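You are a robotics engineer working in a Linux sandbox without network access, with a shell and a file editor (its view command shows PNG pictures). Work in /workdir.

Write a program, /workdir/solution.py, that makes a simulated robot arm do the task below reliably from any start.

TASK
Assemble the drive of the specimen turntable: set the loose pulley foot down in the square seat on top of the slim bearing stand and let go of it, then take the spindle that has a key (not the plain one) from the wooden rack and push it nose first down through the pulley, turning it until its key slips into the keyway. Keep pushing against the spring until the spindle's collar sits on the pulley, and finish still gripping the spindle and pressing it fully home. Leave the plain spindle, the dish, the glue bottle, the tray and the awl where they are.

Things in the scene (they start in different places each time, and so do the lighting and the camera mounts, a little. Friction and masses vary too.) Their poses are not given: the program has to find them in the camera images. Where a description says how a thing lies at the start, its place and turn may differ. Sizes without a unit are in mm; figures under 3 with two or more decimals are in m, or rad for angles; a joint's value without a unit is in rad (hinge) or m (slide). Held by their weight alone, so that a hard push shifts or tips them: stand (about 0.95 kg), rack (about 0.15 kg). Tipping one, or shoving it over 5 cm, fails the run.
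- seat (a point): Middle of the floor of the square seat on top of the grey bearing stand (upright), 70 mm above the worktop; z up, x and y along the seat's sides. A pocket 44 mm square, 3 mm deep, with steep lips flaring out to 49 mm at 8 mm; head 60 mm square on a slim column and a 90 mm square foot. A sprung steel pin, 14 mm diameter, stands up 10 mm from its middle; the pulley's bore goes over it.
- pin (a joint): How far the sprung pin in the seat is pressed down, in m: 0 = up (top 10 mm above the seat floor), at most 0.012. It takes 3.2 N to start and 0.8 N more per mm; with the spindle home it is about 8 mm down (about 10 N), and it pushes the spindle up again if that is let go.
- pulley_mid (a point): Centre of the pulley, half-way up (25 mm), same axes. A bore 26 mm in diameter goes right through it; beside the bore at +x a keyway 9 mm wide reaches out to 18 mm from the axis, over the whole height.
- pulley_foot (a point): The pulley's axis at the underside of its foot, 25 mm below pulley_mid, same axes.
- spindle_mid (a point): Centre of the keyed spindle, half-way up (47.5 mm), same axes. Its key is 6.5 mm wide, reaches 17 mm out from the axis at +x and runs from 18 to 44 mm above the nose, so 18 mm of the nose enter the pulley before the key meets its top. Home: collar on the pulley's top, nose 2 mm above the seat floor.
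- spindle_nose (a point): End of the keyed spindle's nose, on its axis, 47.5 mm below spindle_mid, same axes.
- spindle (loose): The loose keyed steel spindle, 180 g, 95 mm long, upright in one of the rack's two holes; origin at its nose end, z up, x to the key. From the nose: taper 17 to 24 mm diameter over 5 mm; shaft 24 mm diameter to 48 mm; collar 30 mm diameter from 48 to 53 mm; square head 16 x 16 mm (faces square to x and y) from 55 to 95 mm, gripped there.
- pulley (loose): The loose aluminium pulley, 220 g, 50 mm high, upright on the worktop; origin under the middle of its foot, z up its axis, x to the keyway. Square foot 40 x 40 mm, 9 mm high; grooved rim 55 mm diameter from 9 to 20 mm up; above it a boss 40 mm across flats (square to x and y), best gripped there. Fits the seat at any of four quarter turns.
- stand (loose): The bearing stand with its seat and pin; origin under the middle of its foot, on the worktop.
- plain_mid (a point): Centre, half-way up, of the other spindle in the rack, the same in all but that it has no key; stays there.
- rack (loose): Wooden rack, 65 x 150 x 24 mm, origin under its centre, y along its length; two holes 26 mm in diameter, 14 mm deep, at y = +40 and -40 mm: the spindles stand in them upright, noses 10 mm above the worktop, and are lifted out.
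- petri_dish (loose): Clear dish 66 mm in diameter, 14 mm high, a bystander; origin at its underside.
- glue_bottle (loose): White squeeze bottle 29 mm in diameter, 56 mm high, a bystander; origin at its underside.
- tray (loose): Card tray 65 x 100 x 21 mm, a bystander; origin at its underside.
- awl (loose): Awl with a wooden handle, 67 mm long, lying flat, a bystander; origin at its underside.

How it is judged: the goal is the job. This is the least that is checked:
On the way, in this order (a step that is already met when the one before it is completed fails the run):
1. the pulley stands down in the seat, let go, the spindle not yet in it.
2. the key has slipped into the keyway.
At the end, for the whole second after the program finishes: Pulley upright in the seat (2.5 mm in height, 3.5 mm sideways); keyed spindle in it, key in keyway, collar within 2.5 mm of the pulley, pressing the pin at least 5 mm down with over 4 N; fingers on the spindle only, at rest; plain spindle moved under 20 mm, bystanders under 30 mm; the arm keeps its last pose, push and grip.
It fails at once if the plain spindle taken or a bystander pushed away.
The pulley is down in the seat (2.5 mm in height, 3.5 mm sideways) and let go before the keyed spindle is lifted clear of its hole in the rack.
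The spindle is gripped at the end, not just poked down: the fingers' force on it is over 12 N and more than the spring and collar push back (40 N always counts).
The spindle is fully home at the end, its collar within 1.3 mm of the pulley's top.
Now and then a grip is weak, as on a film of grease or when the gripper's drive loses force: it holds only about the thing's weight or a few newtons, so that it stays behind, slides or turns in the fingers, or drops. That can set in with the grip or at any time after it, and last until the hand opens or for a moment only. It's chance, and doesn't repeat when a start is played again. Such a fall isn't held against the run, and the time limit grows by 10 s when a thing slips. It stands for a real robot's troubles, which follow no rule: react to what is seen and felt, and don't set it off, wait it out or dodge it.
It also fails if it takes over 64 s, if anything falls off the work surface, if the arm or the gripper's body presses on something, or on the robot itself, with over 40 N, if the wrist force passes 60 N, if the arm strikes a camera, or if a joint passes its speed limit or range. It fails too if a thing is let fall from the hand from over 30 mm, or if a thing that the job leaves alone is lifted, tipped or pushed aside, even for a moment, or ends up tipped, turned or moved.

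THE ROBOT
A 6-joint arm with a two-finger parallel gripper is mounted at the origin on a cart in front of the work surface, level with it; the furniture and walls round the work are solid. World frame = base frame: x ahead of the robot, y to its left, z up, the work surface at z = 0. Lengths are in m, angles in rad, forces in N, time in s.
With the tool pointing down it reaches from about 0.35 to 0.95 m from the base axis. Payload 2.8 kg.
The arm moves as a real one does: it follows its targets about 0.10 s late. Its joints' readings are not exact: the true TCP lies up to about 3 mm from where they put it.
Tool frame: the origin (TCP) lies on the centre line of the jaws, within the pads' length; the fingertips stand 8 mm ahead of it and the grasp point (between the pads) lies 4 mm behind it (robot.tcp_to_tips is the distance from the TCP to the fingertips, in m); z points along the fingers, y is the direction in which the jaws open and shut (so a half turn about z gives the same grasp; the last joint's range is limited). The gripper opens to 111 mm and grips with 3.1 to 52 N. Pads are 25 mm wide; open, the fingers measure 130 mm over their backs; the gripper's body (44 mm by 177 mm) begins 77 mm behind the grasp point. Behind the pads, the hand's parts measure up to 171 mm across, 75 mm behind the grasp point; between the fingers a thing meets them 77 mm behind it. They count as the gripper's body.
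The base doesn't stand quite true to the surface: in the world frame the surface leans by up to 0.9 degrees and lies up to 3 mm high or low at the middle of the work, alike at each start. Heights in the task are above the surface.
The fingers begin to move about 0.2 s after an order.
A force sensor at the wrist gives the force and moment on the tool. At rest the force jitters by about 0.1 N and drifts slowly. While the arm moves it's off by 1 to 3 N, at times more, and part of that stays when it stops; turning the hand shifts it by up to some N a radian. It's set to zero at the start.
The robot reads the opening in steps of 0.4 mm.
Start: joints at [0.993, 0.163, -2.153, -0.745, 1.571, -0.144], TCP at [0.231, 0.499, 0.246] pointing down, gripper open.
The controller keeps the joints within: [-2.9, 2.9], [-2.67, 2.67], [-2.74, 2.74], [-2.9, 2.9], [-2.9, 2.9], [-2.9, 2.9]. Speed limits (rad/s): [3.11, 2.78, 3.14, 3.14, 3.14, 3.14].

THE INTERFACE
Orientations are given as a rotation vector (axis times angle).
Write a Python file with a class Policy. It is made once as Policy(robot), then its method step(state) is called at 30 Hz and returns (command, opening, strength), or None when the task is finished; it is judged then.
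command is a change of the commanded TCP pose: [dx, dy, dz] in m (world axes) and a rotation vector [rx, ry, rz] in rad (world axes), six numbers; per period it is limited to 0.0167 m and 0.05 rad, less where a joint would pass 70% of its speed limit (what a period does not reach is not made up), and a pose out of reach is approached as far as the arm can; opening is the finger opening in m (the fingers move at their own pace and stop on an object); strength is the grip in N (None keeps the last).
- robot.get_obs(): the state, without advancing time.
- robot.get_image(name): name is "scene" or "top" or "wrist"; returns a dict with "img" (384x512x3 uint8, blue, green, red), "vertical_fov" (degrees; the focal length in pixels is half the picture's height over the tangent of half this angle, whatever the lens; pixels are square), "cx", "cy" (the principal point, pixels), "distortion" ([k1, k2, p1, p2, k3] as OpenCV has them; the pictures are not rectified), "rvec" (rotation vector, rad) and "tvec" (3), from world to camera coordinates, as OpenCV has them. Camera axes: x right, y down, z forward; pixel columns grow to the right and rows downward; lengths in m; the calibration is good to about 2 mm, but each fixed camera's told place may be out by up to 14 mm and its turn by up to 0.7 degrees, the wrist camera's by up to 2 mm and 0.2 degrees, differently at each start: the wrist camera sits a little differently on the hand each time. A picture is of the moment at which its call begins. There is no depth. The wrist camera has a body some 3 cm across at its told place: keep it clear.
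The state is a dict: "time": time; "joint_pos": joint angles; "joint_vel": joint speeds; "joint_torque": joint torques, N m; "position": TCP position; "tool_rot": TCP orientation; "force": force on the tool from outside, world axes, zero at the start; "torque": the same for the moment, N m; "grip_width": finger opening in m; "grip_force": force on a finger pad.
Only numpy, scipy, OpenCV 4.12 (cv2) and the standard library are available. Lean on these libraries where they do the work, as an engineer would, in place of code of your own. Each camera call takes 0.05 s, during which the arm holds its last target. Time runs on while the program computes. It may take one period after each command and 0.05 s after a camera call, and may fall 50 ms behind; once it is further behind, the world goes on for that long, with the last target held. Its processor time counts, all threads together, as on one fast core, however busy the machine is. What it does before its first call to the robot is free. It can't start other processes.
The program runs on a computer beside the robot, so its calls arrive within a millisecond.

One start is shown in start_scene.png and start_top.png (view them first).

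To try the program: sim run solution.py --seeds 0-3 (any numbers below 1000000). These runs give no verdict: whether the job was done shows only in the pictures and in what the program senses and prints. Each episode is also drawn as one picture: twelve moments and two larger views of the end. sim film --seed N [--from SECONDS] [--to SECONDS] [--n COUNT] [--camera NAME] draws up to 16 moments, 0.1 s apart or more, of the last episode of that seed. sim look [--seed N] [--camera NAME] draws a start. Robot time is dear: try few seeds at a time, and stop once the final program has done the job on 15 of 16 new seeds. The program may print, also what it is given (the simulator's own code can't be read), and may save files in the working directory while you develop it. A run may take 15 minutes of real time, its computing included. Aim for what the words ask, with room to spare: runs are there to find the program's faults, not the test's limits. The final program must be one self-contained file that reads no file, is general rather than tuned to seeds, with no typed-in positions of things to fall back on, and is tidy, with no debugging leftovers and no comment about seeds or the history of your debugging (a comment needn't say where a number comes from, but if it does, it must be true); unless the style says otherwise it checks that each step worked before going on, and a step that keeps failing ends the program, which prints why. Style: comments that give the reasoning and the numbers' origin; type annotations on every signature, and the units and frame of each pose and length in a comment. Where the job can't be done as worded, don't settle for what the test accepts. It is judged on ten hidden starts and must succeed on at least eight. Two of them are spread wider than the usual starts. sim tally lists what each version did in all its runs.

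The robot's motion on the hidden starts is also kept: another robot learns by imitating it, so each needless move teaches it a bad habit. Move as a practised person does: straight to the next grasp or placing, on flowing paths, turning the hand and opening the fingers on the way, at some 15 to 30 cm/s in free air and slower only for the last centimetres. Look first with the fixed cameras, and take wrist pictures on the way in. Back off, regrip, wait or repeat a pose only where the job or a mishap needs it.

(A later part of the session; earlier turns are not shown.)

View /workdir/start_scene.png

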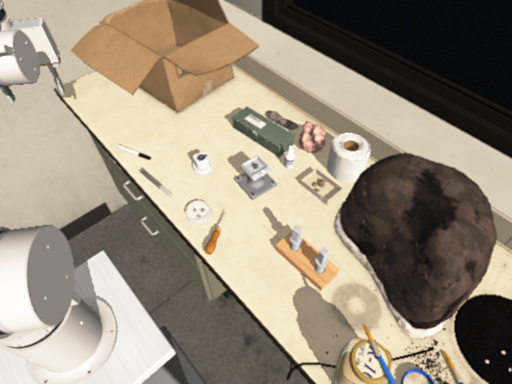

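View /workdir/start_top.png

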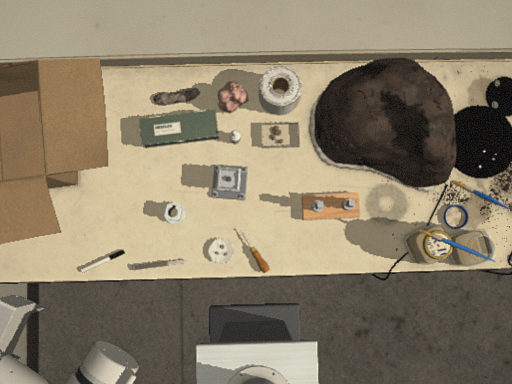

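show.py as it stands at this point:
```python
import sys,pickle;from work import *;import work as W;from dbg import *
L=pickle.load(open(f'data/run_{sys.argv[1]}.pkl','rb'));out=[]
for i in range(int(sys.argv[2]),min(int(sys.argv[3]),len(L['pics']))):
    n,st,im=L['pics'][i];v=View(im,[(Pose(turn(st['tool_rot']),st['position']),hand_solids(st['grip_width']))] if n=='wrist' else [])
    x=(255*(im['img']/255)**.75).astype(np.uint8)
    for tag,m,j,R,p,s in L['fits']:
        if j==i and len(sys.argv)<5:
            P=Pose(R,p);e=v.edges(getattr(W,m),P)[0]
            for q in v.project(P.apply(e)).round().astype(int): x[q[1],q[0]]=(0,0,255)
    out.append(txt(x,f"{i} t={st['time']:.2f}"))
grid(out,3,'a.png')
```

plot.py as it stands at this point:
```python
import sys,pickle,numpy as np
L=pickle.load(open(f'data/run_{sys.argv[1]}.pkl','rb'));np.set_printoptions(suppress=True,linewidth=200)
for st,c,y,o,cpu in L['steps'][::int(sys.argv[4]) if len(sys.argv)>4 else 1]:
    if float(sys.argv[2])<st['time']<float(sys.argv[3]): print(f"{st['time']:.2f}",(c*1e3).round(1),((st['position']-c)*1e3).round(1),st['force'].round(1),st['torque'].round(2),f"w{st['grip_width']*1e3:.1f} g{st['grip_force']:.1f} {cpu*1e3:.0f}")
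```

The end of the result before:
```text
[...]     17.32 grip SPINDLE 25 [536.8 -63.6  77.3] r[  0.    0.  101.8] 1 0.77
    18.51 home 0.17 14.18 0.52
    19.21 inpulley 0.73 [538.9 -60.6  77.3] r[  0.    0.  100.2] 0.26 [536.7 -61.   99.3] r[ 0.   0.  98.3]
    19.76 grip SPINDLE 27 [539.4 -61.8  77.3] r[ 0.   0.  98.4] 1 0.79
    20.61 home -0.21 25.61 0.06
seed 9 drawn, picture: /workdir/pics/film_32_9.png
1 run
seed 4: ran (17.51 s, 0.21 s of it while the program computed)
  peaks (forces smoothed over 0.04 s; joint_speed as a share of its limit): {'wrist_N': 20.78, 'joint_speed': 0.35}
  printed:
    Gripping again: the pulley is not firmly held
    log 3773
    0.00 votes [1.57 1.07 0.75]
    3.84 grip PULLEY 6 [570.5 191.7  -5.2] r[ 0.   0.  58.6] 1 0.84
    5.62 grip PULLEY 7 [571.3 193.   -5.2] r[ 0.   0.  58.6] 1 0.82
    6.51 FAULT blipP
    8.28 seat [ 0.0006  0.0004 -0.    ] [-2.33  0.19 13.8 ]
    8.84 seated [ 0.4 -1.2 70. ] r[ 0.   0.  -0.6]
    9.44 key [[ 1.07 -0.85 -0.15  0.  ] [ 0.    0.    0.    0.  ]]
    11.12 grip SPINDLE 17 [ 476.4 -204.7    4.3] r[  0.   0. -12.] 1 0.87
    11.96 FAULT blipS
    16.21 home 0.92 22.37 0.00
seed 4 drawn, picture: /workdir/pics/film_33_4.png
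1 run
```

```bash
cd /workdir; python3 show.py 2715 8 15 x; python3 plot.py 26e8 17.3 18.7; python3 plot.py 3773 3.7 6 2;  python3 plot.py 3773 11.9 12.5; grep "hold\|slide" o_4.txt | cut -c1-120
```

View /workdir/a.png

```text
17.32 [537.2 -61.2 148.2] [-0.2 -0.3 -1. ] [ 0.  -0.5 -0.1] [-0.01 -0.02  0.02] w15.9 g47.9 65
17.41 [537.2 -61.2 148. ] [-0.2 -0.2 -0.9] [-0.1 -0.3  0.1] [-0.01 -0.01  0.  ] w15.9 g47.9 0
17.44 [537.1 -61.3 147.9] [-0.1 -0.2 -0.7] [-0.1 -0.3  0.1] [-0.   -0.02  0.01] w15.9 g47.9 0
17.48 [537.1 -61.3 147.7] [-0.1 -0.1 -0.5] [-0.2 -0.4  0. ] [-0.   -0.02  0.  ] w15.9 g47.9 0
17.51 [537.1 -61.4 147.5] [-0.1 -0.1 -0.3] [-0.2 -0.3  0.1] [-0.01 -0.01  0.01] w15.9 g47.9 0
17.54 [537.1 -61.4 147.4] [-0.1 -0.  -0.2] [-0.2 -0.5 -0. ] [-0.01 -0.02  0.01] w15.9 g47.9 2
17.57 [537.  -61.5 147.3] [-0.  -0.  -0.1] [-0.2 -0.5 -0. ] [-0.01 -0.01  0.01] w15.9 g47.9 0
17.61 [537.  -61.5 147.2] [-0.  0. -0.] [-0.  -0.4  0.1] [-0.01 -0.01  0.  ] w15.9 g47.9 0
17.64 [537.  -61.5 147.2] [-0.  0. -0.] [-0.  -0.3  0.3] [-0.01 -0.01  0.01] w15.9 g47.9 0
17.68 [537.  -61.5 146. ] [-0.   0.   1.2] [-0.2 -0.4  0.1] [-0.01 -0.01  0.  ] w15.9 g47.9 0
17.71 [537.  -61.5 144.9] [-0.   0.   2.3] [-0.2 -0.3 -0. ] [-0.   -0.    0.01] w15.9 g47.9 0
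17.74 [537.  -61.5 143.7] [ 0.2 -0.   3.7] [ 0.  -0.4 -1.6] [ 0.01 -0.01  0.  ] w15.9 g47.9 0
17.77 [537.  -61.5 142.5] [ 0.4 -0.1  5.2] [-0.2 -0.6 -1.5] [0.01 0.01 0.01] w15.9 g47.9 2
17.81 [537.  -61.5 141.4] [ 0.7 -0.2  6.8] [-0.6 -0.2 -1.6] [0.02 0.02 0.02] w15.9 g47.9 3
17.84 [537.  -61.5 140.2] [ 1.  -0.3  8.2] [-0.7 -0.1 -1.5] [0.03 0.11 0.02] w15.9 g47.9 0
17.88 [537.  -61.5 139. ] [ 1.3 -0.3  9.1] [-0.5 -0.1 -1.3] [0.04 0.11 0.01] w15.9 g47.9 2
17.91 [537.  -61.5 137.9] [ 1.4 -0.4  9.5] [-0.7 -0.2 -1.1] [0.03 0.07 0.01] w15.9 g47.9 0
17.94 [537.  -61.5 136.9] [ 1.5 -0.4  9.3] [-1.2  0.1  2.9] [0.11 0.29 0.  ] w15.9 g47.9 0
17.98 [537.  -61.5 136. ] [ 1.6 -0.4  8.6] [-0.9  0.2  3.8] [ 0.09  0.29 -0.  ] w15.9 g47.9 0
18.01 [537.  -61.5 135.2] [ 1.6 -0.3  7.7] [-0.8 -1.4  4.8] [-0.2   0.16  0.  ] w15.9 g47.9 2
18.04 [537.  -61.5 134.5] [ 1.6 -0.1  6.7] [-0.2 -1.5  6. ] [-0.29  0.07  0.01] w15.9 g47.9 0
18.07 [537.  -61.5 133.9] [1.6 0.  5.8] [-0.1 -1.7  7.1] [-0.34 -0.    0.01] w15.9 g47.9 0
18.11 [536.6 -61.5 134.3] [ 2.6 -0.1  4.8] [-6.  -0.2 30.6] [0.19 1.5  0.  ] w15.9 g47.9 4
18.14 [536.2 -61.4 134.6] [ 3.8 -0.3  4.3] [-5.3  0.5 32. ] [0.31 1.31 0.  ] w15.9 g48.0 3
18.18 [535.7 -61.3 135.1] [ 4.8 -0.5  3.8] [-5.9  0.8 34.8] [ 0.37  1.47 -0.01] w15.9 g48.0 0
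18.21 [535.3 -61.2 135.4] [ 5.3 -0.6  3.5] [-5.4  0.7 32.1] [ 0.38  1.41 -0.01] w15.9 g48.0 0
18.24 [535.  -61.2 135.8] [ 5.6 -0.7  3.1] [-4.4  0.6 33.3] [ 0.34  1.26 -0.01] w15.9 g48.0 0
18.27 [535.  -61.1 136.3] [ 5.5 -0.6  2.5] [-1.6 -0.2 38.2] [ 0.15  0.61 -0.02] w15.9 g48.0 2
18.31 [535.  -61.1 136.8] [ 5.5 -0.6  2. ] [-1.3 -0.3 37.5] [ 0.1   0.54 -0.02] w15.9 g48.0 4
18.34 [535.  -61.1 137.3] [ 5.3 -0.6  1.6] [ 0.  -1.  33.9] [-0.02  0.2  -0.  ] w15.9 g48.0 0
18.38 [535.  -61.2 137.5] [ 5.2 -0.5  1.5] [ 0.7 -1.2 26.1] [-0.13 -0.01 -0.  ] w15.9 g47.9 4
18.41 [535.1 -61.2 137.5] [ 4.8 -0.4  1.6] [ 1.6 -1.3 19.2] [-0.2  -0.27 -0.  ] w15.9 g47.9 0
18.44 [535.2 -61.2 137.4] [ 4.5 -0.3  1.9] [ 1.9 -1.3 14.8] [-0.22 -0.43  0.02] w15.9 g47.9 0
18.48 [535.2 -61.3 137.3] [ 4.2 -0.2  2.1] [ 1.6 -1.  11.7] [-0.16 -0.41  0.  ] w15.9 g47.9 1
18.51 [535.2 -61.3 139.3] [ 4.  -0.2  0. ] [ 1.6 -0.7 14.3] [-0.12 -0.46  0.01] w15.9 g47.9 0
18.54 [535.2 -61.3 139.3] [ 4.  -0.2 -0. ] [ 2.3 -0.8 15.1] [-0.14 -0.52  0.  ] w15.9 g47.9 0
18.57 [535.2 -61.3 139.3] [ 3.8 -0.1 -0.1] [ 2.7 -0.9 17. ] [-0.13 -0.59  0.01] w15.9 g47.9 0
18.61 [535.2 -61.3 139.3] [ 3.5 -0.1 -0. ] [ 2.8 -1.1 14.5] [-0.19 -0.64 -0.  ] w15.9 g47.9 0
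18.64 [535.2 -61.3 139.3] [3.1 0.1 0.1] [ 1.4 -0.8  9.8] [-0.15 -0.48  0.01] w15.9 g47.9 0
18.68 [535.2 -61.3 139.3] [2.8 0.1 0.1] [ 1.2 -0.6  7.2] [-0.12 -0.36  0.01] w15.9 g47.9 2
3.71 [571.1 193.   27.8] [ 0.  -1.  -0.7] [0.4 0.7 0.2] [ 0.02 -0.02 -0.01] w48.8 g0.0 0
3.77 [571.1 193.   27.8] [ 0.1 -1.  -0.7] [0.2 1.4 0.7] [ 0.13 -0.05 -0.01] w40.4 g0.2 0
3.84 [571.1 193.   28.6] [ 0.1 -1.1 -1.5] [0.3 0.8 0.4] [ 0.08 -0.04 -0.02] w40.1 g48.0 51
3.96 [571.1 193.   31. ] [ 0.1 -1.1 -3.8] [0.3 0.6 0.5] [ 0.03  0.   -0.01] w40.1 g48.0 0
4.03 [571.1 193.   32. ] [ 0.4 -1.  -4.2] [-0.2  0.1 -1.2] [-0.07  0.08 -0.  ] w40.1 g6.6 1
4.09 [571.1 193.   33.4] [ 1.5 -0.8 -3. ] [-0.1 -0.4 -1.2] [-0.14  0.09 -0.01] w40.1 g5.0 0
4.16 [571.1 193.   33.5] [ 2.1 -0.1 -0.3] [-0.3 -0.2 -0.6] [-0.1   0.06 -0.  ] w40.1 g4.9 2
4.22 [571.1 193.   32.6] [2.3 0.4 2.6] [ 0.3  0.1 -0.4] [-0.1   0.07 -0.  ] w40.1 g4.9 2
4.29 [571.1 193.   31. ] [2.5 0.6 5.2] [ 0.1 -0.1 -0.5] [-0.1   0.06  0.  ] w40.1 g4.9 0
4.36 [571.1 193.   29.3] [2.5 0.7 6.8] [ 0.3 -0.2 -0.2] [-0.13  0.01 -0.  ] w40.1 g4.9 0
4.42 [571.1 193.   28. ] [2.3 0.7 7.7] [0.7 0.5 0.8] [ 0.03 -0.05 -0.01] w40.1 g4.9 0
4.49 [571.1 193.   26.6] [1.3 0.6 6.9] [0.8 1.2 0.5] [ 0.1  -0.1  -0.01] w40.1 g4.9 2
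4.56 [571.1 193.   25.2] [0.6 0.5 5.6] [0.5 1.4 0.1] [ 0.1  -0.06 -0.  ] w40.1 g4.9 0
4.62 [571.1 193.   29.5] [ 0.   0.4 -1.4] [0.8 1.1 0.4] [ 0.12 -0.09  0.  ] w40.1 g4.9 1
4.69 [571.1 193.   29.5] [-0.4  0.2 -2.5] [0.5 0.4 0.1] [-0.04  0.03 -0.  ] w40.1 g4.9 0
4.76 [571.1 193.   29.5] [-0.4  0.3 -2.5] [ 0.6  0.7 -0.1] [ 0.01 -0.03 -0.01] w40.1 g4.9 0
4.83 [571.1 193.   29.5] [-0.4  0.2 -2.5] [ 0.2  0.4 -0.1] [ 0.02  0.01 -0.01] w41.6 g0.0 0
4.89 [571.1 193.   29.3] [-0.2  0.3 -1.7] [0.2 0.6 0. ] [ 0.03  0.   -0.01] w47.6 g0.0 0
4.96 [571.1 193.   28.8] [ 0.3  0.4 -0.3] [0.  0.6 0.1] [ 0.02  0.   -0.01] w55.6 g0.0 0
5.03 [571.1 193.   28.3] [0.5 0.5 0.9] [0.2 0.6 0. ] [ 0.02 -0.01 -0.01] w63.5 g0.0 0
5.09 [571.1 193.   27.9] [0.6 0.5 1.4] [-0.1  0.6 -0.3] [ 0.02  0.01 -0.01] w66.9 g0.0 0
5.16 [571.1 193.   27.8] [0.6 0.5 1.4] [ 0.3  0.5 -0.1] [ 0.02 -0.01 -0.01] w67.7 g0.0 2
5.22 [571.1 193.   27.8] [0.6 0.5 1.4] [ 0.3  0.6 -0.1] [ 0.02 -0.   -0.  ] w68.0 g0.0 0
5.29 [571.1 193.   27.8] [0.6 0.5 1.4] [0.2 0.6 0.1] [ 0.01 -0.   -0.  ] w68.0 g0.0 2
5.36 [571.1 193.   27.8] [0.6 0.5 1.4] [0.1 0.8 0. ] [ 0.02  0.   -0.01] w63.9 g0.0 2
5.42 [571.1 193.   27.8] [0.6 0.5 1.4] [ 0.1  0.6 -0.2] [ 0.01 -0.   -0.02] w56.7 g0.0 0
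5.49 [571.1 193.   27.8] [0.6 0.5 1.4] [0.3 0.6 0. ] [ 0.03 -0.01  0.  ] w48.8 g0.0 0
5.56 [571.1 193.   27.8] [0.5 0.4 1.4] [-0.1 -1.2 -0.6] [-0.27 -0.    0.01] w40.4 g0.3 0
5.62 [571.1 193.   28.6] [0.6 0.5 0.7] [ 0.5  0.5 -1.2] [-0.02 -0.04 -0.01] w40.1 g48.0 65
5.74 [571.1 193.   31. ] [ 0.6  0.5 -1.7] [ 0.5  0.5 -1.1] [ 0.   -0.03 -0.  ] w40.1 g48.0 0
5.81 [571.1 193.   34.4] [ 0.5  0.4 -5.1] [1.9 0.9 3.8] [ 0.08 -0.32  0.  ] w40.1 g48.0 0
5.88 [571.1 193.   38.3] [-0.4  0.3 -8.7] [-0.2  0.3 -3.5] [ 0.01  0.03 -0.  ] w40.1 g48.0 0
5.94 [571.1 193.   44.6] [ -0.2   0.3 -11.9] [-0.   0.4 -3.2] [ 0.01  0.01 -0.01] w40.1 g48.0 2
11.93 [ 478.1 -198.8  185. ] [ -5.8  -2.2 -28.9] [-0.7 -0.2 -0.5] [-0.02  0.01 -0.01] w15.9 g47.9 0
11.96 [ 479.  -196.8  190.9] [ -6.1  -3.8 -26.6] [ 0.  -0.3 -0.6] [-0.02  0.02 -0.01] w15.9 g47.9 0
11.99 [ 480.  -194.6  196. ] [ -6.5  -5.3 -23.7] [ 0.4 -0.3 -0.9] [-0.03  0.01 -0.01] w15.9 g47.9 2
12.03 [ 481.2 -192.   200.1] [ -6.9  -6.8 -20.4] [-0.2 -0.5 -1. ] [-0.02  0.02 -0.01] w15.9 g47.9 2
12.06 [ 482.5 -189.1  203.1] [ -7.3  -8.2 -16.5] [-0.6 -0.1 -1.1] [-0.03  0.02 -0.  ] w15.9 g47.9 2
12.09 [ 483.9 -185.9  204.8] [ -7.7  -9.5 -12. ] [ 0.1 -0.1 -0.4] [-0.02  0.02 -0.  ] w15.9 g47.9 0
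12.12 [ 485.5 -182.5  205.2] [ -8.  -10.8  -7.1] [-0.2  0.2 -1. ] [-0.02  0.02 -0.01] w15.9 g47.9 2
12.16 [ 488.  -176.9  205.2] [ -9.2 -13.8  -2.9] [-0.3  0.2 -0.2] [-0.01  0.03 -0.01] w15.9 g47.9 0
12.19 [ 490.3 -171.9  205.2] [ -9.9 -16.    0.3] [-0.3  0.3  0.8] [-0.01  0.02 -0.01] w16.3 g0.0 29
12.28 [ 492.2 -167.6  205.2] [ -8.1 -11.8   2.7] [ 1.   1.2 -1.5] [ 0.07 -0.05  0.01] w15.9 g48.0 15
12.31 [ 494.2 -163.1  205.2] [ -9.2 -13.4   2.5] [-0.6 -0.2 -1.7] [-0.01  0.03 -0.01] w15.9 g48.0 1
12.34 [ 496.3 -158.4  205.2] [-10.2 -15.    2.5] [-0.1 -0.2 -1.2] [-0.03  0.04 -0.  ] w15.9 g48.0 0
12.38 [ 498.5 -153.6  205.2] [-10.8 -16.3   2.7] [ 0.1 -0.8 -1.1] [-0.03  0.05  0.  ] w15.9 g48.0 2
12.41 [ 500.7 -148.6  205.2] [-11.2 -17.3   3.1] [-0.2 -0.6 -1.8] [-0.02  0.02 -0.01] w15.9 g48.0 0
12.44 [ 503.  -143.5  205.2] [-11.4 -18.    3.4] [-0.5 -0.1 -1.7] [-0.02  0.02 -0.01] w15.9 g48.0 2
12.47 [ 505.3 -138.3  205.2] [-11.5 -18.6   3.5] [-0.3 -0.3 -1.3] [ 0.    0.02 -0.01] w15.9 g48.0 0
    5.97 hold PULLEY 8 [571.  193.    0.8] r[ 0.1  0.2 57.8] 0.83 0.84
    6.42 hold PULLEY 9 [568.8 175.7  58.3] r[-0.  -0.  60.6] 0.83 0.83
    6.71 hold PULLEY 10 [566.9 108.1  93.4] r[-0.3 -0.4 66.3] 0.83 0.89
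    6.99 hold PULLEY 11 [559.8  35.2  90.8] r[ 0.2  0.3 72.4] 0.83 0.85
    11.47 hold SPINDLE 18 [ 476.8 -205.    13.2] r[ -0.1  -0.1 -12.1] 0.87 0.86
    12.19 hold SPINDLE 19 [ 481.6 -189.3  134.7] r[-0.2 -0.4 -5.2] 0.87 0.79
    12.81 hold SPINDLE 20 [ 519.  -105.   137.8] r[-0.2 -0.3 34.4] 0.87 0.81
    13.29 hold SPINDLE 21 [547.1 -41.3 137.7] r[-0.2 -0.2 63.8] 0.87 0.82
```

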